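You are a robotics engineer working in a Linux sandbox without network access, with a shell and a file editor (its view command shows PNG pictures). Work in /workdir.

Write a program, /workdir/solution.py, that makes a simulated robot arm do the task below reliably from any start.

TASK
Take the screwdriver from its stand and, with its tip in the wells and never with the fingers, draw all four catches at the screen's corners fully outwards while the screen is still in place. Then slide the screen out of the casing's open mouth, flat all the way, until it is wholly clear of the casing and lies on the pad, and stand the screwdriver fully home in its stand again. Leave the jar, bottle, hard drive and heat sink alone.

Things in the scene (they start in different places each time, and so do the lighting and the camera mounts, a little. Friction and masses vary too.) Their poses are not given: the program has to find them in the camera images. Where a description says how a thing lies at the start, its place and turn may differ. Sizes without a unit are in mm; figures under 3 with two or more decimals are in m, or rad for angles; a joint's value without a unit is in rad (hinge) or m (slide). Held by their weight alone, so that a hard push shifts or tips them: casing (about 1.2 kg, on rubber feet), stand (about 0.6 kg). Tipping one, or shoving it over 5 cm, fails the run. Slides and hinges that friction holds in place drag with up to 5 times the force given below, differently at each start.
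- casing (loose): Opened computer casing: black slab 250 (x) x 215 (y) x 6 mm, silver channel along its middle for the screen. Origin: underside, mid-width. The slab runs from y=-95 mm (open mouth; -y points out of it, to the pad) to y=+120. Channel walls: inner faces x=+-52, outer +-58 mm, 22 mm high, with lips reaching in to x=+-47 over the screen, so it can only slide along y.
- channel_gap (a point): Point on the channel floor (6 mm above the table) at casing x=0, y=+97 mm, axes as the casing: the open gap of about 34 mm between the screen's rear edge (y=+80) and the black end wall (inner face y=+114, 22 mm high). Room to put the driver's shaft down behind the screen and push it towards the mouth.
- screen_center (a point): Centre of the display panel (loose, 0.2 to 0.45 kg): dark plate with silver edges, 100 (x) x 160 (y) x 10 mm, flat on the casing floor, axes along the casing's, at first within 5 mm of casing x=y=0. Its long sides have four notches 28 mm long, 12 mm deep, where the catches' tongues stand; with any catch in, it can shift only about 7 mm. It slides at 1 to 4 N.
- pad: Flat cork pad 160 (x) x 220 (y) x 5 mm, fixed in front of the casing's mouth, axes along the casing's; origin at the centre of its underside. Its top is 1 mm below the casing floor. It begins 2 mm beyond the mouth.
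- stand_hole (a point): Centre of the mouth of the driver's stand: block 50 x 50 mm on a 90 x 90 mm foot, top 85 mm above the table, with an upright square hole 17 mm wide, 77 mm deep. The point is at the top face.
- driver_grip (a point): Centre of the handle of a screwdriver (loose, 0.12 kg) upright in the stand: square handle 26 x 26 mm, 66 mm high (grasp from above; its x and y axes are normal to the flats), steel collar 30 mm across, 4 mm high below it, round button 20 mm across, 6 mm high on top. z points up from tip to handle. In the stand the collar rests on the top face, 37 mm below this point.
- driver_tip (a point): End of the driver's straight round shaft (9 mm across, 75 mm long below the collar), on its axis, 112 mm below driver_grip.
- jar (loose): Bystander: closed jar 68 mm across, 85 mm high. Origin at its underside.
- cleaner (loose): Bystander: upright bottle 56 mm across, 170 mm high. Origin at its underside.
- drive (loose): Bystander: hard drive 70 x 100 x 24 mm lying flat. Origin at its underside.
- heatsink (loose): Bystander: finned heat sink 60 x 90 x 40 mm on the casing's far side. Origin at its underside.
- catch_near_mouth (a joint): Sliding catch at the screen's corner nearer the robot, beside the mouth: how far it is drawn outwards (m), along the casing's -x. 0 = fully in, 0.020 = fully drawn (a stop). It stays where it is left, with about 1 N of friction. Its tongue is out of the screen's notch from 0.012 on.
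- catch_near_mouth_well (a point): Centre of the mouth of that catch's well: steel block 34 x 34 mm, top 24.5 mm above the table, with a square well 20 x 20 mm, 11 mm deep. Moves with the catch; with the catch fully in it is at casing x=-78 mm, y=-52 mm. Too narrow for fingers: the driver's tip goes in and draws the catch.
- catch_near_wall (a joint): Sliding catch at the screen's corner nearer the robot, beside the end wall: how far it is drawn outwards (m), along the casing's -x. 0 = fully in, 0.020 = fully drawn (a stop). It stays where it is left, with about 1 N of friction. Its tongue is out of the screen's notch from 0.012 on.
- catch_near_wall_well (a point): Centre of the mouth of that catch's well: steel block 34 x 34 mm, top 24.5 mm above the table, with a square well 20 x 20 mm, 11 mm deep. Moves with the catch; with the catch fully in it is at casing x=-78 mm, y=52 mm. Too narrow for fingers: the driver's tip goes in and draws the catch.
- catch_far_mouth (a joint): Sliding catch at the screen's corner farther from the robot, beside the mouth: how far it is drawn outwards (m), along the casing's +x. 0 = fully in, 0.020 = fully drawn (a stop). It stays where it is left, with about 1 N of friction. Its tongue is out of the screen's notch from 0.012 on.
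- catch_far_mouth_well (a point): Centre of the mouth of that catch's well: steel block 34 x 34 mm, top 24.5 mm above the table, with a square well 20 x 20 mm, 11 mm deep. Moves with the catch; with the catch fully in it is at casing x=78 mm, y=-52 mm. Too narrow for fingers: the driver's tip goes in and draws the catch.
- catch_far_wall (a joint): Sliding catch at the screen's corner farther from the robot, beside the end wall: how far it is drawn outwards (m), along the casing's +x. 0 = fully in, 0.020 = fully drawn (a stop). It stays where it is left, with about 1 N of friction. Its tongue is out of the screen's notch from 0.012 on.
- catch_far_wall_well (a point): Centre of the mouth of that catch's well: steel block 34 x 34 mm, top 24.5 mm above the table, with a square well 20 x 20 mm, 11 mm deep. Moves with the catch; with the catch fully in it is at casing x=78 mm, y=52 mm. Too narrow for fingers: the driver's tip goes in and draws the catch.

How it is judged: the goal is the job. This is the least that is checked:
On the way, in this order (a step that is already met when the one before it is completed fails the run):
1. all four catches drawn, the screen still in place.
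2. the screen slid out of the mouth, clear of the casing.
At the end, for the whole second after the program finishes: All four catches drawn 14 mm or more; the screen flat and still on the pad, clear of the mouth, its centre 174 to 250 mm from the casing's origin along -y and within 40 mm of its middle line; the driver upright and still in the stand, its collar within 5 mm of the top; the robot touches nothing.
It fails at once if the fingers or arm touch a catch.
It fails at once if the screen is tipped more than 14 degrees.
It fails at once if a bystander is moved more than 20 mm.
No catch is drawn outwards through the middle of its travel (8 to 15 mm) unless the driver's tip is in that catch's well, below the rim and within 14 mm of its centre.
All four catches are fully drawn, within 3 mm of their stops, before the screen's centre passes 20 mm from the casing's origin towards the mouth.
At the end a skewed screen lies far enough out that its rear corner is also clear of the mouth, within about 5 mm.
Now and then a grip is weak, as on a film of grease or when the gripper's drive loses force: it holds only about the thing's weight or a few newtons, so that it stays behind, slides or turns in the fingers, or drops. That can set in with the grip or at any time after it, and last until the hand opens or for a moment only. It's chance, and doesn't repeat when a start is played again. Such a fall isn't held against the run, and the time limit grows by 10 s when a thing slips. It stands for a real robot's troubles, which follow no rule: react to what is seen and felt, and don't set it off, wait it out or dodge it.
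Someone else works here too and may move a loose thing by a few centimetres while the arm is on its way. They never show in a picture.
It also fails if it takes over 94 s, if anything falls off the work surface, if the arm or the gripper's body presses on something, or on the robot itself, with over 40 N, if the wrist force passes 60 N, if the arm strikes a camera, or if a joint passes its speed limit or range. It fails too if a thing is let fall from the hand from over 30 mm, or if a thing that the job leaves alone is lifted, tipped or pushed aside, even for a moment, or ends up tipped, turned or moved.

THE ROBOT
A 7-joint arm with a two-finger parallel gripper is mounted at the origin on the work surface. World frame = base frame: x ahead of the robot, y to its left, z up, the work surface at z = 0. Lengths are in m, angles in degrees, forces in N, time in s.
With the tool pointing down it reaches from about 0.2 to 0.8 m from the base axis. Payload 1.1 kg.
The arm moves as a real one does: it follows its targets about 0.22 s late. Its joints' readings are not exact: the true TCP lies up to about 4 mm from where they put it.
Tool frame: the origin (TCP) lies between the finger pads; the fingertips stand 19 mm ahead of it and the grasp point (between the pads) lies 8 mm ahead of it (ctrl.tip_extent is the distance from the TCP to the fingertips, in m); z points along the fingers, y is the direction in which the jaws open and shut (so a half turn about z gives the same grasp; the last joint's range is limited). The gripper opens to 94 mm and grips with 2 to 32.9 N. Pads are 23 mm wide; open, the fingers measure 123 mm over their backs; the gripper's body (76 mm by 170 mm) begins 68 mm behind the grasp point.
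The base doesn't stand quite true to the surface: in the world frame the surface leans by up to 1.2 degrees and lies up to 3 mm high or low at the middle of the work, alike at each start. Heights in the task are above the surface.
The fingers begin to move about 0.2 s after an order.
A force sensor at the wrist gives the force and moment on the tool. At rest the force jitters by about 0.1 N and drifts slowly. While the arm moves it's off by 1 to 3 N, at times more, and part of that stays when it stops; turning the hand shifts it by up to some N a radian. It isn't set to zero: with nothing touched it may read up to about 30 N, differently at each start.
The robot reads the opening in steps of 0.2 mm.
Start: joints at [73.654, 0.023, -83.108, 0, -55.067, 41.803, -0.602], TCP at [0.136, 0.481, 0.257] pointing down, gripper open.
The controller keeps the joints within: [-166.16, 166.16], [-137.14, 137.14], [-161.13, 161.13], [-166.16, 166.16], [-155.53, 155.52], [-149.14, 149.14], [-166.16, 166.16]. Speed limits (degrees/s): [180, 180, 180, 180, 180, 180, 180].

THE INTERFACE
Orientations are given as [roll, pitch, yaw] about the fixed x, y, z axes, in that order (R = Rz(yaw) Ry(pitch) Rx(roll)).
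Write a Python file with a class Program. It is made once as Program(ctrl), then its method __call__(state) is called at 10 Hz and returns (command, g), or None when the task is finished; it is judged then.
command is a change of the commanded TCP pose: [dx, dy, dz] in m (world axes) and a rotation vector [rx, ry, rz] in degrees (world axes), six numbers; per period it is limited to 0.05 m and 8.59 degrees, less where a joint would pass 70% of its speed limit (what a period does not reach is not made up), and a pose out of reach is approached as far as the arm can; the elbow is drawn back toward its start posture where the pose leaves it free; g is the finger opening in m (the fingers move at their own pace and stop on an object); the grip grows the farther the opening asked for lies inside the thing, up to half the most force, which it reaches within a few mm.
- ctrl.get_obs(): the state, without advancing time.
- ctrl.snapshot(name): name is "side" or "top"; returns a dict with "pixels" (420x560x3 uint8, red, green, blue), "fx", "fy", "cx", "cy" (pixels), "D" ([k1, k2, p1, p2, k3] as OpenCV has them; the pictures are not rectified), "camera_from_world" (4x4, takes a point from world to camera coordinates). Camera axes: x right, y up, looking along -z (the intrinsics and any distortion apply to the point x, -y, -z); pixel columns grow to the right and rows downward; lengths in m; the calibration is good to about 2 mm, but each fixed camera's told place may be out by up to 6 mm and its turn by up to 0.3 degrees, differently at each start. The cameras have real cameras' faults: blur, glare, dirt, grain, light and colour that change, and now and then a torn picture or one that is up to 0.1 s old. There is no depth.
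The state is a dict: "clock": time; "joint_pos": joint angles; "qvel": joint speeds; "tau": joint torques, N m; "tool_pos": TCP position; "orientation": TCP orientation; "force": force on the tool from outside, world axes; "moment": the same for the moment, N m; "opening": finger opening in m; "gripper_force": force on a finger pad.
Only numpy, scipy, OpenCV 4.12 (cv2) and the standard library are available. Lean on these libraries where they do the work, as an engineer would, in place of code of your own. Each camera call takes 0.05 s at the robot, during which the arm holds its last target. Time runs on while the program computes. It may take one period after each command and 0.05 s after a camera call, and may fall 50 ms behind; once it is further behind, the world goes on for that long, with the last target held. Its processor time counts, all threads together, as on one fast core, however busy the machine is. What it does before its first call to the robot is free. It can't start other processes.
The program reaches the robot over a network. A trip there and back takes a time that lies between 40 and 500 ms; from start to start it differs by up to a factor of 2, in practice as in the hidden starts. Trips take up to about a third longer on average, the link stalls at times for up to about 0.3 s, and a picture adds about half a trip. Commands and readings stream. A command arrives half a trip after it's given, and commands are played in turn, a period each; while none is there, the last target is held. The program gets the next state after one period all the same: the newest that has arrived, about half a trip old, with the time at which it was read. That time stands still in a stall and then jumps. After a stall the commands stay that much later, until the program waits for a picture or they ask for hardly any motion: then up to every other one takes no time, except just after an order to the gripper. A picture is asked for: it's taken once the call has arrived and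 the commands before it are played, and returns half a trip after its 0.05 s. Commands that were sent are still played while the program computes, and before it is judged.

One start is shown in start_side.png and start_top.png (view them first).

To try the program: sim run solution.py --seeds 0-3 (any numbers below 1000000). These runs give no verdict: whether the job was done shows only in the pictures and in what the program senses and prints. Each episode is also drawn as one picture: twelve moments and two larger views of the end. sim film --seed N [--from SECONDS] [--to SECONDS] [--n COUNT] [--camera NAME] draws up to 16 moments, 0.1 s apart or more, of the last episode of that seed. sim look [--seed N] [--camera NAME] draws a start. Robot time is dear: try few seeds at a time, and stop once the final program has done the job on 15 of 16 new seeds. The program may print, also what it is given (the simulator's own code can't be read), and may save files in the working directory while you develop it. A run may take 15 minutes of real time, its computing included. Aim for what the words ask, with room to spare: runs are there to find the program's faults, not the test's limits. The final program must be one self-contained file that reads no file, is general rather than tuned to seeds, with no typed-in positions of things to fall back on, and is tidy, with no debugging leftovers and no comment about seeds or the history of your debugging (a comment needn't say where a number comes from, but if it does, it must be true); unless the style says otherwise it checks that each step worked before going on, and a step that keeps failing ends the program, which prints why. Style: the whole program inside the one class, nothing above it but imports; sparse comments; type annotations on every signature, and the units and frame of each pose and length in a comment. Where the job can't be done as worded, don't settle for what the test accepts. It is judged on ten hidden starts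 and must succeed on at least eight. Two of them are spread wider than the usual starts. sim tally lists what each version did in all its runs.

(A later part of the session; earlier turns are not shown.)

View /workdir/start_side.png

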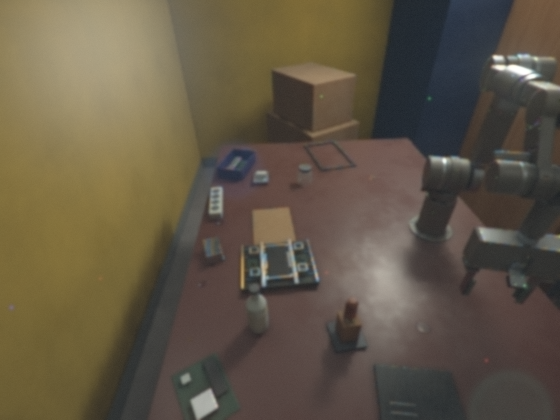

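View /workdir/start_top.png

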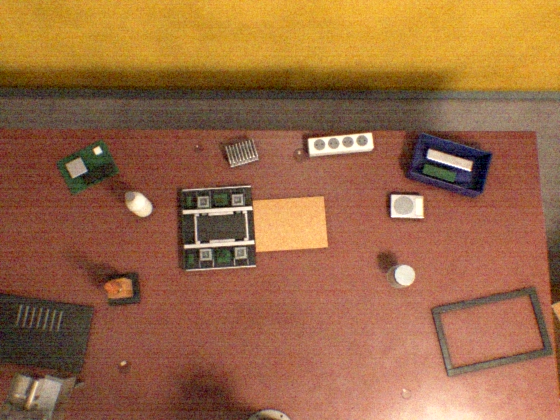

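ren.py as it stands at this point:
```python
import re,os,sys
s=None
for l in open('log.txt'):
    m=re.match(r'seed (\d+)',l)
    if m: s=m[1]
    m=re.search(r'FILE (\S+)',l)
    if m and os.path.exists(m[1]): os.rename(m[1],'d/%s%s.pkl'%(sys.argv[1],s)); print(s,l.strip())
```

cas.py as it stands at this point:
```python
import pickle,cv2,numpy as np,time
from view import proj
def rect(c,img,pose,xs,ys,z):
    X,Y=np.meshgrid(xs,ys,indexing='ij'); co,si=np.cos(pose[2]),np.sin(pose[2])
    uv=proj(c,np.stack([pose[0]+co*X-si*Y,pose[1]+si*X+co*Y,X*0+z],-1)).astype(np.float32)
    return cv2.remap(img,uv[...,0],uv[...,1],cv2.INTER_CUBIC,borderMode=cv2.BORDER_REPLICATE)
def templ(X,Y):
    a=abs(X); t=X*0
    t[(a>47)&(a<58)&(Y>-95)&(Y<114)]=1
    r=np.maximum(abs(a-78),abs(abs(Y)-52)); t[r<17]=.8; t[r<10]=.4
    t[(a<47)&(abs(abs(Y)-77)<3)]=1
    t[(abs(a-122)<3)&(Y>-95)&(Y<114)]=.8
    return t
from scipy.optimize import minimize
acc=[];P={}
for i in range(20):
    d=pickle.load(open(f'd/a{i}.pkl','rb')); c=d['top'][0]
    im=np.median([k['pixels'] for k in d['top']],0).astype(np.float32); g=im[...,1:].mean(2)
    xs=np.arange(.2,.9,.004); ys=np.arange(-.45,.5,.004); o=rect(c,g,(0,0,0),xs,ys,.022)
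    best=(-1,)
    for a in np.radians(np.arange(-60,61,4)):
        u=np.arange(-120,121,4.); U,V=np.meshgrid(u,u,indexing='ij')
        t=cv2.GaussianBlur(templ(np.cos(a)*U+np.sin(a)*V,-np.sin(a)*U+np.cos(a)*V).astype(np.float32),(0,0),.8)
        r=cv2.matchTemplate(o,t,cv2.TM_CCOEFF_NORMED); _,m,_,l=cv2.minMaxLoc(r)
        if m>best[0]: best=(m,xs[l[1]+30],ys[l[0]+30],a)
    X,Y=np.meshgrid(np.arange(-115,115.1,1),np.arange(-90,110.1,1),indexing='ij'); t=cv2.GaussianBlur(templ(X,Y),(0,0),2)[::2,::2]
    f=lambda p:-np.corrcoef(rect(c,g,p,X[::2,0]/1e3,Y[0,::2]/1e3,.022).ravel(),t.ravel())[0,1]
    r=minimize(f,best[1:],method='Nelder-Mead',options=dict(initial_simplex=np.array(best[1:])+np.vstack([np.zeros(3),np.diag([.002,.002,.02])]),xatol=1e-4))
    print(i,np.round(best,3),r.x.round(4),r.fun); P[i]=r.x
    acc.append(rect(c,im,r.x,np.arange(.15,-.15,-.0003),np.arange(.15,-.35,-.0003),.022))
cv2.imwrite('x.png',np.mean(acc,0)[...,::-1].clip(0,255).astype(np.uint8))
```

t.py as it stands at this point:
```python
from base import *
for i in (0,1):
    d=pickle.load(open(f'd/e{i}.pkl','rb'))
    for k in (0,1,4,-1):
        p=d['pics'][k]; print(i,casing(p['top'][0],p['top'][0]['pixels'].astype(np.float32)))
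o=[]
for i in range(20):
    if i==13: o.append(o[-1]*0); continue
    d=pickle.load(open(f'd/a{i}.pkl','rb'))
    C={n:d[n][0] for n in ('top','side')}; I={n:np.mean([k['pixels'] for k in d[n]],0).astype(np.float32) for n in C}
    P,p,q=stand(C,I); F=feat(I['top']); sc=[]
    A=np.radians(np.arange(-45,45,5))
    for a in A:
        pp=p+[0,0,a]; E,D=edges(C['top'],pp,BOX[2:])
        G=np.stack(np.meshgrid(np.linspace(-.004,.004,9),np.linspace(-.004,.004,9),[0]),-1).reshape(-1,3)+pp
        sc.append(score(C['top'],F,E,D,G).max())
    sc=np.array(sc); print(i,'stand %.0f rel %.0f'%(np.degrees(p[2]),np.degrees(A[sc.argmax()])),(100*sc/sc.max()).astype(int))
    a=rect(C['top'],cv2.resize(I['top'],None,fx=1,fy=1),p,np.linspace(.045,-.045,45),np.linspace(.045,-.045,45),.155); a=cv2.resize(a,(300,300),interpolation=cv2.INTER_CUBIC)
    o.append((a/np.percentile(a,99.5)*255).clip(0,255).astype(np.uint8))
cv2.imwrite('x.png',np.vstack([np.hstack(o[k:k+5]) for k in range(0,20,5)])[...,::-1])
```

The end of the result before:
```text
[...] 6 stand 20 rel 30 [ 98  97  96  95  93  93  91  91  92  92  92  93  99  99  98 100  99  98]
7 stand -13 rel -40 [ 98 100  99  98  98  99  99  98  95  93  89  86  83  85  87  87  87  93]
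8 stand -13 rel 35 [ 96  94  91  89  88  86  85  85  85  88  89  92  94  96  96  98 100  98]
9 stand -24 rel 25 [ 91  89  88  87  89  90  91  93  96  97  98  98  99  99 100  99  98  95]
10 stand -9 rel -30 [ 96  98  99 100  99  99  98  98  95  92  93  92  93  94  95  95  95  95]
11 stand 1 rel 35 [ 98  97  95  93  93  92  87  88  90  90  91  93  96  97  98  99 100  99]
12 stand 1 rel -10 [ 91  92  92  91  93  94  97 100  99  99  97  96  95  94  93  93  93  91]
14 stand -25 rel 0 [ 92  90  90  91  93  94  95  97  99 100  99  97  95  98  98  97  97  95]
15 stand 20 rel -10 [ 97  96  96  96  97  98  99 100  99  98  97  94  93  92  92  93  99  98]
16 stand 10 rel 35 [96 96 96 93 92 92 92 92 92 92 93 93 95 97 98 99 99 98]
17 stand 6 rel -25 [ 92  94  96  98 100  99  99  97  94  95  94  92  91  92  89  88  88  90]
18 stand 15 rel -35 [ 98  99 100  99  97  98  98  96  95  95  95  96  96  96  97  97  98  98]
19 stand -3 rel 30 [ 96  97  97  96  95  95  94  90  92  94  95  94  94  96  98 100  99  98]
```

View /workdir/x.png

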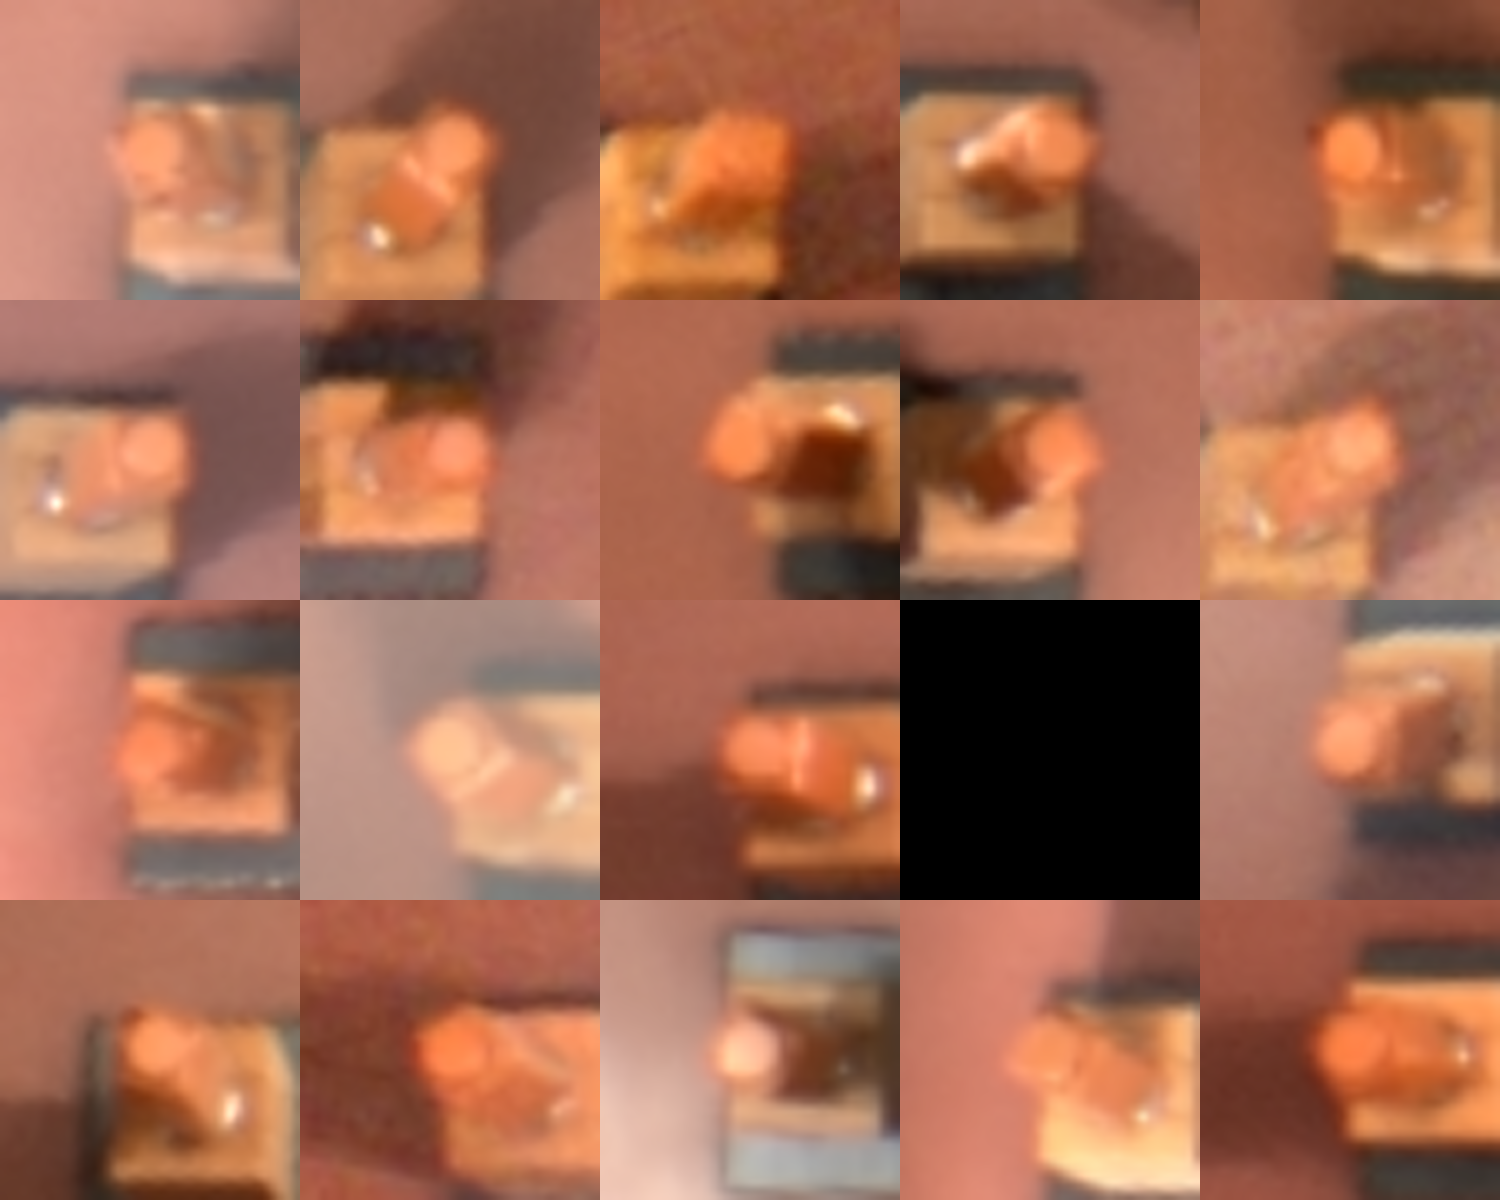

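```bash
cd /workdir; cat > solution.py <<'E'
from typing import Any, Generator, Optional, Sequence

import cv2
import numpy as np
from scipy.optimize import minimize
from scipy.spatial.transform import Rotation


class Program:
    """Draws a casing's four catches with a screwdriver and slides the screen out.

    Lengths are in m, angles in rad, forces in N, moments in N m. Positions are in the
    world frame unless said otherwise. A flat pose is (x, y, yaw). The hand always points
    down; its `turn` is about world z and is 0 with the jaws along world y.
    The cameras place things to about a centimetre; touch supplies the rest.
    """

    Steps = Generator[tuple, None, Any]

    class Trouble(Exception):
        """A step did not work; the job is taken up again from what is then seen."""

    # Stand frame: (half width, bottom, top) of foot, block and the standing driver's handle.
    STAND = ((0.045, 0.0, 0.008), (0.025, 0.008, 0.085))
    HANDLE = ((0.013, 0.089, 0.155),)
    GRASP_Z = 0.120  # TCP above the surface when it holds the standing driver
    REACH = 0.110  # TCP to the driver's tip
    SHAFT = 0.0045  # radius
    TRAVEL_Z = 0.300  # TCP height at which the tip clears everything on the table
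    LEVER = 0.26  # wrist sensor to the driver's tip
    # Casing frame: wells with the catches in, in working order; heights above the surface.
    WELLS = np.array([[0.078, 0.052], [0.078, -0.052], [-0.078, -0.052], [-0.078, 0.052]])
    STROKE = 0.020
    FLOOR_Z, SCREEN_Z, WALL_Z, WELL_Z, RIM_Z = 0.006, 0.016, 0.022, 0.0135, 0.0245
    SCREEN_GOAL = -0.205  # casing y of the screen's centre on the pad
    DOWN = np.array([0.0, 0.0, -1.0])

    def __init__(self, ctrl: Any) -> None:
        self.ctrl = ctrl
        self.state = ctrl.get_obs()
        self.fresh = True  # whether the state is newer than the one before
        self.target = np.array(self.state["tool_pos"])  # commanded TCP
        self.rotation = Rotation.from_euler("xyz", self.state["orientation"], degrees=True)
        self.turn = float(np.radians(self.state["orientation"][2] % 360 - 180))
        self.opening = 0.080
        self.holding = False
        self.casing: Optional[np.ndarray] = None  # flat pose, as the top camera has it
        self.drawn = np.zeros(4)  # travel of each catch
        self.screen_y = 0.0  # casing frame
        self.stand: Optional[np.ndarray] = None  # flat pose, as the top camera has it
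        self.home = np.zeros(3)  # TCP with the held driver home in the stand
        self.home_turn = 0.0
        self.offset = np.zeros(3)  # from a point as seen to the TCP that puts the tip there
        self.slope = np.zeros(2)  # rise of the casing along its x and y
        self.steps = self.run()

    def __call__(self, state: dict) -> Optional[tuple]:
        self.fresh = state["clock"] > self.state["clock"]
        self.state = state
        return next(self.steps, None)

    # ---- geometry and pictures

    @staticmethod
    def about_z(angle: float) -> np.ndarray:
        c, s = np.cos(angle), np.sin(angle)
        return np.array([[c, -s, 0.0], [s, c, 0.0], [0.0, 0.0, 1.0]])

    def place(self, pose: Sequence[float], points: Any) -> np.ndarray:
        """World positions of points given in the frame of a flat pose."""
        return np.asarray(points) @ self.about_z(pose[2]).T + [pose[0], pose[1], 0.0]

    @staticmethod
    def eye(view: dict) -> np.ndarray:
        return np.linalg.inv(view["camera_from_world"])[:3, 3]

    @staticmethod
    def project(view: dict, points: np.ndarray) -> np.ndarray:
        """Pixels of world points; cv2.projectPoints is too slow for whole grids."""
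        pose = view["camera_from_world"]
        q = points @ pose[:3, :3].T + pose[:3, 3]
        x, y = -q[..., 0] / q[..., 2], q[..., 1] / q[..., 2]
        r2 = x * x + y * y
        gain = 1 + r2 * (view["D"][0] + r2 * view["D"][1])
        return np.stack([view["fx"] * x * gain + view["cx"], view["fy"] * y * gain + view["cy"]], -1)

    @staticmethod
    def sample(image: np.ndarray, pixels: np.ndarray) -> np.ndarray:
        return cv2.remap(image, pixels.astype(np.float32), None, cv2.INTER_LINEAR,
                         borderMode=cv2.BORDER_REPLICATE)

    @staticmethod
    def grid(xs: np.ndarray, ys: np.ndarray, z: float) -> np.ndarray:
        x, y = np.meshgrid(xs, ys, indexing="ij")
        return np.dstack([x, y, np.full_like(x, z)])

    def look(self, name: str, count: int = 3) -> dict:
        """A snapshot with a grey image and a (brightness, redness, yellowness) image added."""
        shots = [self.ctrl.snapshot(name) for _ in range(count)]
        rgb = np.sort([shot["pixels"] for shot in shots], axis=0)[count // 2].astype(np.float32)
        log = cv2.log(cv2.GaussianBlur(rgb, (0, 0), 0.7) + 12)
        mix = np.array([[0.2, 0.2, 0.2], [1.5, -1.5, 0.0], [0.0, 1.5, -1.5]])
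        return dict(shots[0], grey=(rgb[..., 1] + rgb[..., 2]) / 2, colour=cv2.transform(log, mix))

    # ---- seeing the casing

    @staticmethod
    def patch(points: np.ndarray, x: float, y: float, half_x: float, half_y: float) -> np.ndarray:
        """1 inside a rectangle and 0 outside, with edges as soft as the top camera's."""
        return (np.clip((half_x - abs(points[..., 0] - x)) / 0.005 + 0.5, 0, 1)
                * np.clip((half_y - abs(points[..., 1] - y)) / 0.005 + 0.5, 0, 1)).astype(np.float32)

    def well_look(self, points: np.ndarray, x: float, y: float) -> np.ndarray:
        return 0.8 * self.patch(points, x, y, 0.017, 0.017) - 0.4 * self.patch(points, x, y, 0.01, 0.01)

    def screen_look(self, points: np.ndarray, y: float) -> np.ndarray:
        look = self.patch(points, 0, y, 0.047, 0.080) - self.patch(points, 0, y, 0.038, 0.074)
        for x, notch in np.sign(self.WELLS) * [0.044, 0.052]:
            look *= 1 - self.patch(points, x, y + notch, 0.008, 0.014)
        return look

    def casing_look(self, points: np.ndarray) -> np.ndarray:
        """Brightness from above at points in the casing frame, as things are believed to stand."""
        look = self.screen_look(points, self.screen_y)
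        for side in (-1, 1):
            look += self.patch(points, side * 0.0525, 0.0105, 0.0055, 0.1055)
            look += 0.8 * self.patch(points, side * 0.1225, 0.0095, 0.0025, 0.1045)
        for (x, y), drawn in zip(self.WELLS, self.drawn):
            look += self.well_look(points, x + np.sign(x) * drawn, y)
        return look

    @staticmethod
    def best_match(image: np.ndarray, template: np.ndarray) -> tuple[float, int, int]:
        """Correlation, row and column of the template's centre where it fits best."""
        _, score, _, (col, row) = cv2.minMaxLoc(cv2.matchTemplate(image, template, cv2.TM_CCOEFF_NORMED))
        return score, row + template.shape[0] // 2, col + template.shape[1] // 2

    def see_casing(self, top: dict) -> None:
        """Updates the casing's pose and the travel of its catches."""
        area = self.grid(np.arange(0.2, 0.92, 0.004), np.arange(-0.4, 0.52, 0.004), self.WALL_Z)
        flat = self.sample(top["grey"], self.project(top, area))
        square = self.grid(*[np.linspace(-0.12, 0.12, 61)] * 2, 0.0)
        yaws = np.radians(np.arange(-48, 49, 4)) if self.casing is None else self.casing[2] + np.radians([-8, -4, 0, 4, 8])
        _, row, col, yaw = max((*self.best_match(flat, self.casing_look(square @ self.about_z(a))), a) for a in yaws)
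        pose = np.array([*area[row, col, :2], yaw])

        points = self.grid(np.arange(-0.124, 0.125, 0.002), np.arange(-0.092, 0.119, 0.003), self.WALL_Z)
        model = self.casing_look(points)

        def misfit(p: np.ndarray) -> float:
            seen = self.sample(top["grey"], self.project(top, self.place(p, points)))
            return -float(cv2.matchTemplate(seen, model, cv2.TM_CCOEFF_NORMED)[0, 0])

        simplex = pose + np.vstack([np.zeros(3), np.diag([0.002, 0.002, 0.02])])
        fit = minimize(misfit, pose, method="Nelder-Mead", options={"initial_simplex": simplex, "xatol": 3e-4})
        if -fit.fun < 0.5:
            raise self.Trouble("the casing is not to be seen")
        self.casing = fit.x
        across = np.linspace(-0.016, 0.016, 17)
        ring = self.well_look(self.grid(np.linspace(-0.019, 0.019, 77), across, 0.0), 0, 0)
        for i, (x, y) in enumerate(self.WELLS):
            strip = self.grid(x + np.sign(x) * np.arange(-0.021, 0.0425, 0.0005), y + across, self.RIM_Z)
            seen = self.sample(top["grey"], self.project(top, self.place(self.casing, strip)))
            self.drawn[i] = abs(strip[self.best_match(seen, ring)[1], 0, 0] - x)  * np.sign(abs(strip[self.best_match(seen, ring)[1], 0, 0]) - abs(x))
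        self.note("casing", self.casing, -fit.fun, self.drawn * 1e3)

    def see_screen(self, top: dict) -> None:
        """Updates how far the screen lies along the casing's y."""
        lane = self.grid(np.arange(-0.08, 0.081, 0.002), np.arange(-0.35, 0.111, 0.002), self.SCREEN_Z)
        seen = self.sample(top["grey"], self.project(top, self.place(self.casing, lane)))
        model = self.screen_look(self.grid(np.linspace(-0.046, 0.046, 47), np.linspace(-0.08, 0.08, 81), 0.0), 0)
        score, row, col = self.best_match(seen, model)
        self.note("screen", score, lane[row, col])
        if score < 0.4:
            raise self.Trouble("the screen is not to be seen")
        self.screen_y = lane[row, col, 1]

    # ---- seeing the stand

    def visible_edges(self, view: dict, pose: np.ndarray, boxes: tuple) -> tuple[np.ndarray, np.ndarray]:
        """Points and directions, in the frame of the pose, along the boxes' unhidden edges."""
        eye = (self.eye(view) - [pose[0], pose[1], 0]) @ self.about_z(pose[2])
        points, directions = [], []
        for half, low, high in boxes:
            for quarter in range(4):
                corners = np.array([[half, -half, high], [half, half, high], [half, half, low], [half, -half, low]])
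                corners = corners @ self.about_z(quarter * np.pi / 2).T
                pixels = self.project(view, self.place(pose, corners))
                facing = corners.mean(0)[:2] @ eye[:2] > half * half
                for i in (0, 1, 2) if high - low > 0.02 else (2,) if facing else (0,):
                    count = max(2, int(np.linalg.norm(pixels[i + 1] - pixels[i]) / 1.5))
                    edge = corners[i + 1] - corners[i]
                    points.append(corners[i] + np.outer((np.arange(count) + 0.5) / count, edge))
                    directions.append(np.tile(edge / np.linalg.norm(edge), (count, 1)))
        points, directions = np.vstack(points), np.vstack(directions)
        shown = np.ones(len(points), bool)
        for half, low, high in boxes:
            slabs = (np.array([[[-half, -half, low]], [[half, half, high]]]) + [[[3e-4]], [[-3e-4]]] - points) / (eye - points)
            shown &= np.maximum(slabs.min(0).max(1), 0) >= slabs.max(0).min(1)
        return points[shown], directions[shown]

    def edge_strength(self, view: dict, pose: np.ndarray, boxes: tuple, shifts: np.ndarray) -> np.ndarray:
        """Mean colour step across the boxes' edges, for each shift (x, y, yaw) of the pose."""
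        points, directions = self.visible_edges(view, pose, boxes)
        poses = pose + shifts
        spins = Rotation.from_euler("z", poses[:, 2]).as_matrix().transpose(0, 2, 1)
        origins = (poses * [1, 1, 0])[:, None]
        pixels = self.project(view, points @ spins + origins)
        along = self.project(view, self.place(pose, points + 0.001 * directions)) - self.project(view, self.place(pose, points))
        normal = 0.8 * along[:, ::-1] * [1, -1] / np.linalg.norm(along, axis=1, keepdims=True)
        step = self.sample(view["colour"], pixels + normal) - self.sample(view["colour"], pixels - normal)
        return np.sqrt(np.linalg.norm(step, axis=-1)).mean(1)

    def fit_boxes(self, view: dict, pose: np.ndarray, boxes: tuple, spans: Sequence[tuple]) -> tuple[float, np.ndarray]:
        """Searches in ever smaller spans (length, angle); gives the edges' contrast and the pose."""
        ticks = np.linspace(-1, 1, 7)
        for length, angle in spans:
            shifts = np.stack(np.meshgrid(ticks * length, ticks * length, np.unique(ticks * angle)), -1).reshape(-1, 3)
            pose = pose + shifts[self.edge_strength(view, pose, boxes, shifts).argmax()]
        around = [self.about_z(0.3 + k * np.pi / 4)[0] * 0.011 for k in range(8)]
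        strength = self.edge_strength(view, pose, boxes, np.vstack([np.zeros(3), around]))
        return strength[0] / strength[1:].mean(), pose

    def see_stand(self, top: dict, side: dict, boxes: tuple) -> np.ndarray:
        """The stand's flat pose as the top camera has it on z = 0."""
        area = self.grid(np.arange(0.15, 0.78, 0.005), np.arange(-0.68, 0.68, 0.005), 0.0)
        blobs = []
        for view, height in ((top, 0.07), (side, 0.05)):
            yellow = self.sample(view["colour"], self.project(view, area + [0, 0, height]))[..., 2]
            yellow = np.maximum(yellow - np.median(yellow), 0)
            blobs.append(cv2.GaussianBlur(yellow, (0, 0), 3) - cv2.GaussianBlur(yellow, (0, 0), 9))
        likely = blobs[0] + blobs[1] + 2 * np.minimum(*blobs)
        local = (area - [*self.casing[:2], 0]) @ self.about_z(self.casing[2])
        likely[self.patch(local, 0, -0.1, 0.11, 0.24) > 0] = -1  # casing and pad
        if self.stand is not None:
            likely[np.linalg.norm(area[..., :2] - self.stand[:2], axis=-1) > 0.1] = -1
        for _ in range(6):
            col, row = cv2.minMaxLoc(likely)[3]
            cv2.circle(likely, (col, row), 6, -1.0, -1)
            _, pose = max((self.fit_boxes(top, area[row, col] + [0, 0, yaw], boxes, [(0.018, 0.2)])
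                           for yaw in (-0.52, 0.0, 0.52)), key=lambda fit: fit[0])
            contrast, pose = self.fit_boxes(top, pose, boxes, [(0.005, 0.1), (0.0015, 0.03)])
            self.note("stand", contrast, pose)
            if contrast > 1.22:
                return pose
        raise self.Trouble("the stand is not to be seen")

    def locate_stand(self, top: dict, side: dict) -> tuple[np.ndarray, np.ndarray]:
        """The stand's underside from both cameras, and the point nearest it on the top camera's ray."""
        boxes = self.STAND + self.HANDLE
        contrast, seen = self.fit_boxes(side, self.stand, boxes, [(0.024, 0), (0.008, 0), (0.003, 0)])
        middle = np.array([0, 0, 0.06])
        eyes = np.array([self.eye(top), self.eye(side)])
        rays = np.array([self.stand, seen]) * [1, 1, 0] + middle - eyes
        depths = np.linalg.lstsq((rays * [[1], [-1]]).T, eyes[1] - eyes[0], rcond=None)[0]
        ends = eyes + depths[:, None] * rays - middle
        self.note("stereo", contrast, ends)
        if contrast < 1.03 or np.linalg.norm(ends[0] - ends[1]) > 0.02 or abs(ends[0, 2]) > 0.022:
            return self.stand * [1, 1, 0], self.stand * [1, 1, 0]
        return ends.mean(0), ends[0]

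    def see_handle(self, top: dict) -> float:
        """Rough yaw of the handle's flats."""
        yaws = np.radians(np.arange(0, 90, 6))
        shifts = self.grid(*[np.linspace(-0.004, 0.004, 7)] * 2, 0.0).reshape(-1, 3)
        strength = [self.edge_strength(top, np.array([*self.stand[:2], a]), self.HANDLE, shifts).max() for a in yaws]
        return float(np.angle(np.exp(4j * yaws) @ strength) / 4)

    # ---- moving and feeling

    def note(self, *a: Any) -> None:
        pass

    def step(self, position: np.ndarray, turn: Optional[float] = None) -> Steps:
        self.turn = self.turn if turn is None else turn
        rotation = Rotation.from_euler("xyz", [np.pi, 0, self.turn + np.pi])
        command = np.r_[position - self.target, (rotation * self.rotation.inv()).as_rotvec(degrees=True)]
        self.target, self.rotation = np.array(position), rotation
        yield command, self.opening
        if self.holding and self.state["opening"] < 0.018:
            self.holding = False
            raise self.Trouble("the driver left the fingers")

    def wait(self, periods: int) -> Steps:
        for _ in range(periods):
            yield from self.step(self.target)

    def settle(self, within: float = 0.002) -> Steps:
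        for _ in range(12):
            before = self.state["tool_pos"]
            yield from self.wait(1)
            now = self.state["tool_pos"]
            if self.fresh and np.linalg.norm(now - self.target) < within and np.linalg.norm(now - before) < within / 3:
                return

    def move(self, position: np.ndarray, turn: Optional[float] = None, speed: float = 0.42) -> Steps:
        """Straight line with a trapezoid speed profile, within what the joints can follow."""
        start, start_turn = self.target, self.turn
        shift, swing = position - start, 0.0 if turn is None else turn - start_turn
        line = start + np.outer(np.linspace(0, 1, 11), shift)
        base = 10 * np.diff(np.arctan2(line[:, 1], line[:, 0]))
        length = np.linalg.norm(shift)
        cruise = max(length / speed, abs(swing) / 1.45, abs(base).max() / 1.6, abs(base - swing).max() / 1.9, 0.01)
        ramp = max(length / 1.2, abs(swing) / 6.0) / cruise
        if ramp > cruise:
            ramp = cruise = np.sqrt(ramp * cruise)
        times = (np.arange(np.ceil(10 * (cruise + ramp))) + 0.5) / np.ceil(10 * (cruise + ramp)) * (cruise + ramp)
        shares = np.cumsum(np.minimum(np.minimum(times, times[::-1]), max(ramp, 1e-3)))
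        for share in shares / shares[-1]:
            yield from self.step(start + share * shift, start_turn + share * swing)

    def rise(self, height: float) -> Steps:
        if self.target[2] < height:
            yield from self.move(np.array([*self.target[:2], height]))

    def wrench(self) -> np.ndarray:
        return np.r_[self.state["force"], self.state["moment"]]

    def load(self, zero: np.ndarray) -> np.ndarray:
        """Force on the tip; sideways it is read from the moment, which is far quieter."""
        change = self.wrench() - zero
        return np.array([-change[4] / self.LEVER, change[3] / self.LEVER, change[2]])

    def feel(self, direction: np.ndarray, distance: float, speed: float, force: float, back: float) -> Steps:
        """Advances until resisted, then backs off; gives the TCP at the touch, or None."""
        start, zero, gone, idle = self.target, self.wrench(), 0.0, 0
        while idle < 6:
            ahead = (self.target - self.state["tool_pos"]) @ direction
            if gone < distance and self.fresh and ahead < 0.004 + 0.35 * speed:
                gone, idle = min(distance, gone + speed / 10), 0
            elif self.fresh:
                idle += 1
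            yield from self.step(start + gone * direction)
            resisted = -self.load(zero) @ direction
            if resisted > force:
                touch = self.state["tool_pos"].copy()
                if not direction[2]:
                    touch -= direction * min(resisted / 1500, speed / 10)
                yield from self.step(start + ((touch - start) @ direction - back) * direction)
                return touch
        return None

    # ---- the driver and its stand

    def stand_off(self, turn: float) -> Steps:
        """Waits beside the stand, where the arm hides it from neither camera."""
        yield from self.rise(self.TRAVEL_Z if self.holding else 0.25)
        yield from self.move(np.array([self.stand[0] - 0.15, self.stand[1] * 0.9, self.target[2]]), turn)
        yield from self.wait(1)

    def grasp_turn(self, flats: float) -> float:
        wanted = np.arctan2(self.stand[1], self.stand[0]) + np.pi / 4
        return flats + np.round((wanted - flats) / (np.pi / 2)) * np.pi / 2

    def close_centred(self, opening: float) -> Steps:
        """Closes on the standing handle, giving way to whichever finger meets it first."""
        jaw = self.about_z(self.turn)[:, 1]
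        self.opening = opening
        yield from self.settle(0.0015)
        zero, start = self.wrench(), self.target
        gap, side = 0.0, 0.0
        while self.state["gripper_force"] < 4 and self.state["opening"] > 0.022:
            self.opening = max(self.opening - 0.003 * self.fresh, 0.01)
            yield from self.wait(1)
            push = self.load(zero) @ jaw
            if abs(push) > 0.12 and self.state["gripper_force"] < 4:
                gap, side = self.state["opening"] + 0.0015, np.sign(push)
                start = np.array([*self.state["tool_pos"][:2], start[2]])
                self.opening = gap
                yield from self.step(self.target + jaw * side * max(gap - 0.028, 0) / 2)
                yield from self.wait(2)
                break
        self.opening = 0.01
        yield from self.grip()
        width = self.state["opening"]
        self.note("close", gap, side, width, self.load(zero), self.target - start)
        if width < 0.022:
            raise self.Trouble("the fingers closed beside the handle")
        return start + jaw * side * max(gap - width, 0) / 2, width

    def grip(self) -> Steps:
        for _ in range(12):
            before = self.state["opening"]
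            yield from self.wait(1)
            if self.fresh and abs(self.state["opening"] - before) < 0.0005 and (self.state["gripper_force"] > 4 or before < 0.02):
                return

    def take_driver(self, flats: float) -> Steps:
        self.opening = 0.080
        yield from self.stand_off(self.grasp_turn(flats) - np.pi / 2)
        top, side = self.look("top"), self.look("side", 1)
        self.stand = self.see_stand(top, side, self.STAND + self.HANDLE)
        foot, seen = self.locate_stand(top, side)
        turn = self.grasp_turn(self.see_handle(top))
        self.note("turn", np.degrees(flats), np.degrees(turn))
        yield from self.move(foot + [0, 0, 0.2], turn - np.pi / 2)
        yield from self.move(foot + [0, 0, self.GRASP_Z], speed=0.12)
        self.opening = 0.062
        centre, width = yield from self.close_centred(0.062)
        self.opening = 0.058
        yield from self.wait(2)
        askew = np.arcsin(np.clip(width / 0.026 / np.sqrt(2), np.sqrt(0.5), 1)) - np.pi / 4
        yield from self.move(centre, turn - askew)
        centre, width = yield from self.close_centred(0.056)
        if width > 0.0275:
            self.opening = 0.048
            yield from self.wait(2)
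            yield from self.move(centre, turn + askew)
            centre, width = yield from self.close_centred(0.042)
        yield from self.move(centre)
        self.home, self.home_turn = centre, self.turn
        self.offset = np.array([*(centre - seen)[:2], self.REACH])
        self.note("offset", self.offset, centre - foot)
        self.holding = True
        yield from self.move(self.target + [0, 0, 0.03], speed=0.1)
        yield from self.rise(self.TRAVEL_Z)

    def return_driver(self) -> Steps:
        yield from self.stand_off(self.home_turn)
        top, side = self.look("top"), self.look("side", 1)
        stand = self.see_stand(top, side, self.STAND)
        self.home = self.home + (stand - self.stand) * [1, 1, 0]
        self.note("moved", stand - self.stand)
        self.stand = stand
        self.note("mark", "insert")
        yield from self.move(self.home + [0, 0, 0.11])
        rings = [(0.0, 0.0)] + [(r, k * 2 * np.pi / n) for r, n in ((0.006, 6), (0.012, 12)) for k in range(n)]
        for radius, angle in rings:
            spot = self.home + radius * self.about_z(self.turn + angle)[:, 0]
            yield from self.move(spot + [0, 0, 0.082])
            yield from self.settle()
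            touch = yield from self.feel(self.DOWN, 0.02, 0.025, 2.0, 0.006)
            self.note("hole", radius, angle, touch)
            if touch is None:
                break
        else:
            raise self.Trouble("the stand's hole was not found")
        yield from self.move(spot + [0, 0, 0.012], speed=0.08)
        yield from self.settle(0.004)
        touch = yield from self.feel(self.DOWN, 0.03, 0.02, 2.0, 0.0)
        self.note("seat", None if touch is None else touch - self.home)
        self.holding = False
        self.opening = 0.07
        yield from self.wait(5)
        yield from self.rise(0.25)

    # ---- working on the casing

    def tip_at(self, x: float, y: float, z: float) -> np.ndarray:
        """The TCP that puts the tip at a point of the casing frame."""
        return self.place(self.casing, [x, y, z + self.slope @ [x, y]]) + self.offset

    def tip_in_casing(self, tcp: np.ndarray) -> np.ndarray:
        point = (tcp - self.offset - [*self.casing[:2], 0]) @ self.about_z(self.casing[2])
        return point - [0, 0, self.slope @ point[:2]]

    def hop(self, x: float, y: float, z: float, turn: Optional[float] = None) -> Steps:
        """Takes the tip over the casing's walls to a point of the casing frame."""
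        over = self.RIM_Z + 0.014
        here = self.tip_in_casing(self.target)
        if here[2] < over:
            yield from self.move(self.tip_at(here[0], here[1], over))
        yield from self.move(self.tip_at(x, y, max(over, z)), turn)
        yield from self.move(self.tip_at(x, y, z))
        yield from self.settle()

    def find_casing_by_touch(self) -> Steps:
        """Sets the offset from the tip's touches on the screen, the end wall and a lip."""
        axes = self.about_z(self.casing[2])
        self.note("mark", "cal")
        yield from self.move(self.tip_at(0.01, 0.055, 0.13), self.casing[2] + np.pi / 2)
        yield from self.hop(0.01, 0.055, self.SCREEN_Z + 0.017)
        touch = yield from self.feel(self.DOWN, 0.045, 0.02, 1.8, 0.014)
        if touch is None:
            raise self.Trouble("the tip did not meet the screen")
        self.offset[2] += self.tip_in_casing(touch)[2] - self.SCREEN_Z
        self.note("z", self.offset)
        for _ in range(3):
            yield from self.move(self.tip_at(0.028, 0.098, self.WALL_Z + 0.007))
            yield from self.settle(0.003)
            touch = yield from self.feel(self.DOWN, 0.018, 0.03, 2.0, 0.012)
            if touch is None:
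                break
            on_wall = self.tip_in_casing(touch)[2] > (self.SCREEN_Z + self.WALL_Z) / 2
            self.note("gap missed", self.tip_in_casing(touch))
            self.offset += axes @ ([-0.008, -0.01, 0] if on_wall else [0, 0.01, 0])
        else:
            raise self.Trouble("the gap behind the screen was not found")
        for axis, face in ((1, 0.114), (0, 0.047)):
            touch = yield from self.feel(axes[:, axis], 0.032, 0.011, 0.45, 0.009)
            if touch is None:
                raise self.Trouble("the tip did not meet the channel's wall")
            error = self.tip_in_casing(touch)[axis] - (face - self.SHAFT)
            self.offset += axes[:, axis] * error
            self.note("wall", axis, error)
            yield from self.wait(4)

    def draw_catch(self, index: int) -> Steps:
        """Gives the casing-frame point at which the tip met the well's floor."""
        x, y = self.WELLS[index]
        side = np.sign(x)
        outwards = side * self.about_z(self.casing[2])[:, 0]
        x += side * self.drawn[index]
        self.note("mark", "in%d" % index)
        for dx, dy in ((0, 0), (0, 0.006), (0, -0.006), (0.006, 0), (-0.006, 0)):
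            yield from self.hop(x + dx, y + dy, self.RIM_Z + 0.007)
            touch = yield from self.feel(self.DOWN, 0.026, 0.025, 1.8, 0.003)
            if touch is None:
                raise self.Trouble("the tip met nothing at a well")
            floor = self.tip_in_casing(touch)
            self.note("well", index, dx, dy, floor)
            if floor[2] < (self.WELL_Z + self.RIM_Z) / 2:
                break
        else:
            raise self.Trouble("the tip does not go into a well")
        self.offset += self.about_z(self.casing[2]) @ [dx, dy, 0]
        yield from self.wait(3)
        self.note("mark", "pull%d" % index)
        zero, start = self.wrench(), self.target
        stop = self.STROKE - self.drawn[index] + 0.010 - self.SHAFT  # tip travel to the catch's stop
        gone, drag = 0.0, []
        for _ in range(60):
            force = -self.load(zero) @ outwards
            travel = (self.state["tool_pos"] - start) @ outwards - force / 1700
            if 0.008 < travel < stop - 0.004:
                drag.append(force)
            if travel > stop - 0.004 and force > np.median(drag or [1.0]) + 1.2 or travel > stop + 0.003 or force > 9:
                break
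            gone += self.fresh * (0.0025 if gone < stop - 0.002 else 0.001)
            yield from self.step(start + gone * outwards)
        self.note("pulled", np.median(drag or [0]), force, travel - stop)
        yield from self.step(start + (travel - 0.0055) * outwards)
        yield from self.wait(2)
        return floor

    def inspect(self) -> Steps:
        """Takes the hand out of the top camera's way and looks at the casing."""
        self.note("mark", "inspect")
        yield from self.rise(self.tip_at(0, 0, 0.06)[2])
        yield from self.move(np.array([max(self.casing[0] - 0.26, 0.26), self.casing[1] + 0.04, 0.23]), self.casing[2])
        yield from self.wait(1)
        top = self.look("top")
        self.see_casing(top)
        self.see_screen(top)

    def push_screen(self) -> Steps:
        self.note("mark", "push")
        behind = self.screen_y + 0.097
        yield from self.hop(0, behind, self.RIM_Z + 0.004, self.casing[2])
        touch = yield from self.feel(self.DOWN, 0.03, 0.03, 1.8, 0.004)
        if touch is None or self.tip_in_casing(touch)[2] > self.FLOOR_Z + 0.006:
            raise self.Trouble("the tip does not go down behind the screen")
        height = self.tip_in_casing(touch)[2] + 0.004
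        self.note("floor", self.tip_in_casing(touch))
        yield from self.wait(3)
        zero, y = self.wrench(), behind
        inwards = self.about_z(self.casing[2])[:, 1]
        end = self.SCREEN_GOAL + 0.080 + self.SHAFT
        while y > end:
            y = max(end, y - self.fresh * (0.003 if y > behind - 0.03 else 0.007))
            yield from self.step(self.tip_at(0, y, height))
            if self.load(zero) @ inwards > 7.5:
                yield from self.step(self.state["tool_pos"] + 0.006 * inwards)
                raise self.Trouble("the screen is stuck")
        yield from self.settle(0.004)
        yield from self.move(self.tip_at(0, end + 0.006, height))
        self.screen_y = self.SCREEN_GOAL

    def run(self) -> Steps:
        try:
            top, side = self.look("top"), self.look("side", 1)
            self.see_casing(top)
            self.stand = self.see_stand(top, side, self.STAND + self.HANDLE)
            yield from self.take_driver(self.see_handle(top))
            self.see_casing(self.look("top"))
            yield from self.find_casing_by_touch()
            floors = []
            for index in range(4):
                floors.append((yield from self.draw_catch(index)))
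            floors = np.array(floors)
            plane = np.linalg.lstsq(np.c_[floors[:, :2], np.ones(4)], floors[:, 2] - self.WELL_Z, rcond=None)[0]
            self.slope = plane[:2]
            self.offset[2] += plane[2]
            self.note("plane", plane)
            self.drawn[:] = self.STROKE
            yield from self.inspect()
            yield from self.push_screen()
            yield from self.inspect()
            yield from self.return_driver()
        except self.Trouble as trouble:
            print("Stopped:", trouble)
E
cat > devtail.py <<'E'

import pickle
_P=Program
class _C:
    def __init__(s,c,o): s.c=c; s.o=o; s.tip_extent=c.tip_extent
    def get_obs(s): return s.c.get_obs()
    def snapshot(s,n):
        r=s.c.snapshot(n); s.o.pics.append(dict(r,name=n,t=s.o.state['clock'],tcp=s.o.state['tool_pos'],turn=s.o.turn,tag=s.o.tag)); return r
class Program(_P):
    def __init__(s,c):
        s.pics=[]; s.log=[]; s.tag='start'; super().__init__(_C(c,s)); s.saved=False
    def note(s,*a):
        if a[0]=='mark': s.tag=a[1]; return
        with np.printoptions(precision=4,suppress=True,linewidth=200):
            print('%.1f'%s.state['clock'],*[round(float(x),4) if isinstance(x,(float,np.floating)) else str(x).replace('\n','') for x in a])
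    def save(s):
        f='d/t%d.pkl'%(abs(s.log[0]['force'][0])*1e9); pickle.dump(dict(log=s.log,pics=s.pics),open(f,'wb')); print('FILE',f)
    def __call__(s,st):
        s.log.append(dict(st,cmd=s.target.copy(),tag=s.tag,g=s.opening,turn=s.turn,casing=s.casing,offset=s.offset.copy()))
        try: r=super().__call__(st)
        except Exception:
            import traceback; print(traceback.format_exc()); r=None
        if r is None or (st['clock']>92.5 and not s.saved): s.saved=True; s.save()
        return r
E
cat > go.sh <<'E'
cat solution.py devtail.py > dev.py; sim run dev.py --seeds $1 > log.txt; grep -v FILE log.txt; python3 ren.py r >/dev/null
E
cat > off.py <<'E'
import pickle,time,numpy as np,sys
exec(open('solution.py').read()+open('devtail.py').read())
class Ctl:
    tip_extent=.019
    def __init__(s,d): s.d=d; s.k=0
    def get_obs(s): return s.d['obs']
    def snapshot(s,n): s.k+=1; return s.d[n][s.k%3]
for i in range(20):
    p=Program(Ctl(pickle.load(open(f'd/a{i}.pkl','rb')))); t=time.process_time(); print('--',i)
    top,side=p.look('top'),p.look('side',1); p.see_casing(top); p.see_screen(top); p.stand=p.see_stand(top,side,p.STAND+p.HANDLE); p.locate_stand(top,side); print(np.degrees(p.see_handle(top)-p.stand[2]).round(),round(time.process_time()-t,2))
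E
python3 off.py
```

```text
-- 0
0.0 casing [0.5575 0.1482 0.3126] 0.9152 [0.5 5.  3.  2.5]
0.0 screen 0.9177 [0.    0.    0.016]
0.0 stand 1.4166 [0.4957 0.3445 0.0533]
0.0 stereo 1.209 [[0.4943 0.3417 0.0118] [0.5027 0.3396 0.0123]]
3.0 0.2
-- 1
0.0 casing [ 0.5111  0.1685 -0.3426] 0.9235 [2.  1.5 3.5 3. ]
0.0 screen 0.9226 [0.    0.002 0.016]
0.0 stand 1.4202 [ 0.5177 -0.4557 -0.51  ]
0.0 stereo 1.0782 [[ 0.5186 -0.458  -0.0082] [ 0.5111 -0.4568 -0.0095]]
51.0 0.16
-- 2
0.0 casing [ 0.6026  0.0697 -0.2905] 0.888 [3. 3. 4. 3.]
0.0 screen 0.8986 [0.002 0.    0.016]
0.0 stand 1.3497 [ 0.5255 -0.438  -0.3533]
0.0 stereo 1.1125 [[ 0.5275 -0.4425 -0.0157] [ 0.5277 -0.4426 -0.0156]]
-12.0 0.16
-- 3
0.0 casing [0.5982 0.1573 0.0556] 0.9057 [2.5 4.  4.  0.5]
0.0 screen 0.9328 [0.    0.    0.016]
0.0 stand 1.3997 [ 0.5165 -0.3305  0.0333]
0.0 stereo 1.1191 [[ 0.5167 -0.3309 -0.0021] [ 0.5153 -0.3307 -0.0023]]
-33.0 0.17
-- 4
0.0 casing [ 0.5272  0.0644 -0.301 ] 0.9219 [2.  4.5 2.5 0.5]
0.0 screen 0.9352 [0.    0.    0.016]
0.0 stand 1.3335 [ 0.4818  0.3723 -0.    ]
0.0 stereo 1.183 [[0.4817 0.372  0.0013] [0.4864 0.3706 0.0014]]
17.0 0.17
-- 5
0.0 casing [ 0.5536  0.2266 -0.1577] 0.9155 [3.5 2.  1.5 1. ]
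0.0 screen 0.9379 [0.    0.    0.016]
0.0 stand 1.4384 [ 0.4702 -0.3882 -0.2533]
0.0 stereo 1.1154 [[ 0.4709 -0.3903 -0.0085] [ 0.4733 -0.3907 -0.0082]]
1.0 0.18
-- 6
0.0 casing [ 0.5     0.1594 -0.0875] 0.9108 [4.5 2.5 4.5 2.5]
0.0 screen 0.9029 [0.    0.    0.016]
0.0 stand 1.3513 [ 0.5367 -0.3143  0.3533]
0.0 stereo 1.1253 [[ 0.5376 -0.3158 -0.0078] [ 0.5359 -0.3156 -0.0081]]
-54.0 0.16
-- 7
0.0 casing [ 0.6258  0.0329 -0.1909] 0.9155 [2.5 1.5 0.5 2.5]
0.0 screen 0.921 [0.    0.002 0.016]
0.0 stand 1.4221 [ 0.4902  0.4847 -0.2333]
0.0 stereo 1.3547 [[ 0.4904  0.4854 -0.0023] [ 0.4916  0.4851 -0.0023]]
-25.0 0.19
-- 8
0.0 casing [0.5384 0.0813 0.196 ] 0.9457 [2.5 2.  1.5 0.5]
0.0 screen 0.934 [0.    0.    0.016]
0.0 stand 1.3433 [ 0.459  -0.3578 -0.2333]
0.0 stereo 1.1033 [[ 0.4595 -0.3594 -0.0068] [ 0.4603 -0.3596 -0.0067]]
32.0 0.18
-- 9
0.0 casing [0.6118 0.1029 0.1874] 0.8927 [1. 1. 3. 1.]
0.0 screen 0.8855 [0.002 0.    0.016]
0.0 stand 1.3626 [ 0.5223 -0.4938 -0.42  ]
0.0 stereo 1.1131 [[ 0.5246 -0.4995 -0.0179] [ 0.5217 -0.499  -0.0184]]
16.0 0.19
-- 10
0.0 casing [ 0.5706  0.085  -0.2509] 0.9019 [1.  1.  2.5 1.5]
0.0 screen 0.8973 [0.    0.    0.016]
0.0 stand 1.4282 [ 0.4333  0.3357 -0.1433]
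0.0 stereo 1.2407 [[ 0.4334  0.336  -0.0014] [ 0.4313  0.3366 -0.0014]]
-30.0 0.18
-- 11
0.0 casing [ 0.5507  0.0497 -0.3304] 0.8332 [3.5 1.  3.5 1.5]
0.0 screen 0.8544 [0.    0.002 0.016]
0.0 stand 1.3906 [0.4817 0.5068 0.    ]
0.0 stereo 1.3128 [[0.4812 0.5052 0.0047] [0.4947 0.5012 0.0047]]
37.0 0.17
-- 12
0.0 casing [ 0.5548  0.1501 -0.2308] 0.9103 [0.5 4.  0.5 0.5]
0.0 screen 0.9199 [0.    0.    0.016]
0.0 stand 1.3608 [ 0.5543  0.4452 -0.    ]
0.0 stereo 1.3268 [[0.5528 0.4418 0.0111] [0.5505 0.4423 0.0109]]
-1.0 0.19
-- 13
0.0 casing [ 0.5323  0.14   -0.1706] 0.8992 [4.  1.  2.5 2.5]
0.0 screen 0.9128 [0.    0.002 0.016]
0.0 stand 1.2475 [0.7625 0.0187 0.01  ]
0.0 stereo 1.079 [[ 0.7687  0.0192 -0.0234] [ 0.7636  0.0195 -0.0247]]
-45.0 0.19
-- 14
0.0 casing [ 0.5606 -0.0217  0.2544] 0.8941 [4. 2. 3. 4.]
0.0 screen 0.9162 [0.    0.    0.016]
0.0 stand 1.4565 [ 0.4162  0.4507 -0.43  ]
0.0 stereo 1.3685 [[0.4158 0.4481 0.0082] [0.4243 0.4456 0.0077]]
9.0 0.18
-- 15
0.0 casing [ 0.5329  0.0114 -0.3191] 0.9216 [1.5 1.5 0.5 1. ]
0.0 screen 0.9087 [0.    0.    0.016]
0.0 stand 1.3871 [0.5672 0.3253 0.3533]
0.0 stereo 1.2554 [[0.5663 0.3241 0.0054] [0.5664 0.3241 0.0054]]
-20.0 0.18
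-- 16
0.0 casing [ 0.5663  0.1412 -0.1102] 0.8548 [4.5 5.5 3.5 1. ]
0.0 screen 0.9237 [0.    0.    0.016]
0.0 stand 1.2803 [0.4983 0.4413 0.19  ]
0.0 stereo 1.2691 [[0.498  0.4405 0.0027] [0.5041 0.4387 0.0028]]
33.0 0.18
-- 17
0.0 casing [ 0.5351  0.0989 -0.0943] 0.9214 [2.5 3.5 0.5 3. ]
0.0 screen 0.9499 [0.    0.    0.016]
0.0 stand 1.4333 [0.3638 0.3517 0.11  ]
0.0 stereo 1.2219 [[0.3638 0.3486 0.0128] [0.373  0.3457 0.0121]]
-18.0 0.18
-- 18
0.0 casing [ 0.5162  0.0816 -0.2961] 0.907 [4.  2.5 4.  1.5]
0.0 screen 0.9177 [0.    0.    0.016]
0.0 stand 1.3509 [0.4505 0.4462 0.2433]
0.0 stereo 1.2369 [[0.4504 0.4457 0.0015] [0.4491 0.4461 0.0015]]
-38.0 0.18
-- 19
0.0 casing [ 0.6116  0.1252 -0.3057] 0.9104 [2.5 3.5 3.  2. ]
0.0 screen 0.927 [0.    0.002 0.016]
0.0 stand 1.472 [ 0.4672  0.4385 -0.0667]
0.0 stereo 1.3243 [[0.4662 0.4346 0.0128] [0.4721 0.433  0.0128]]
39.0 0.19
```

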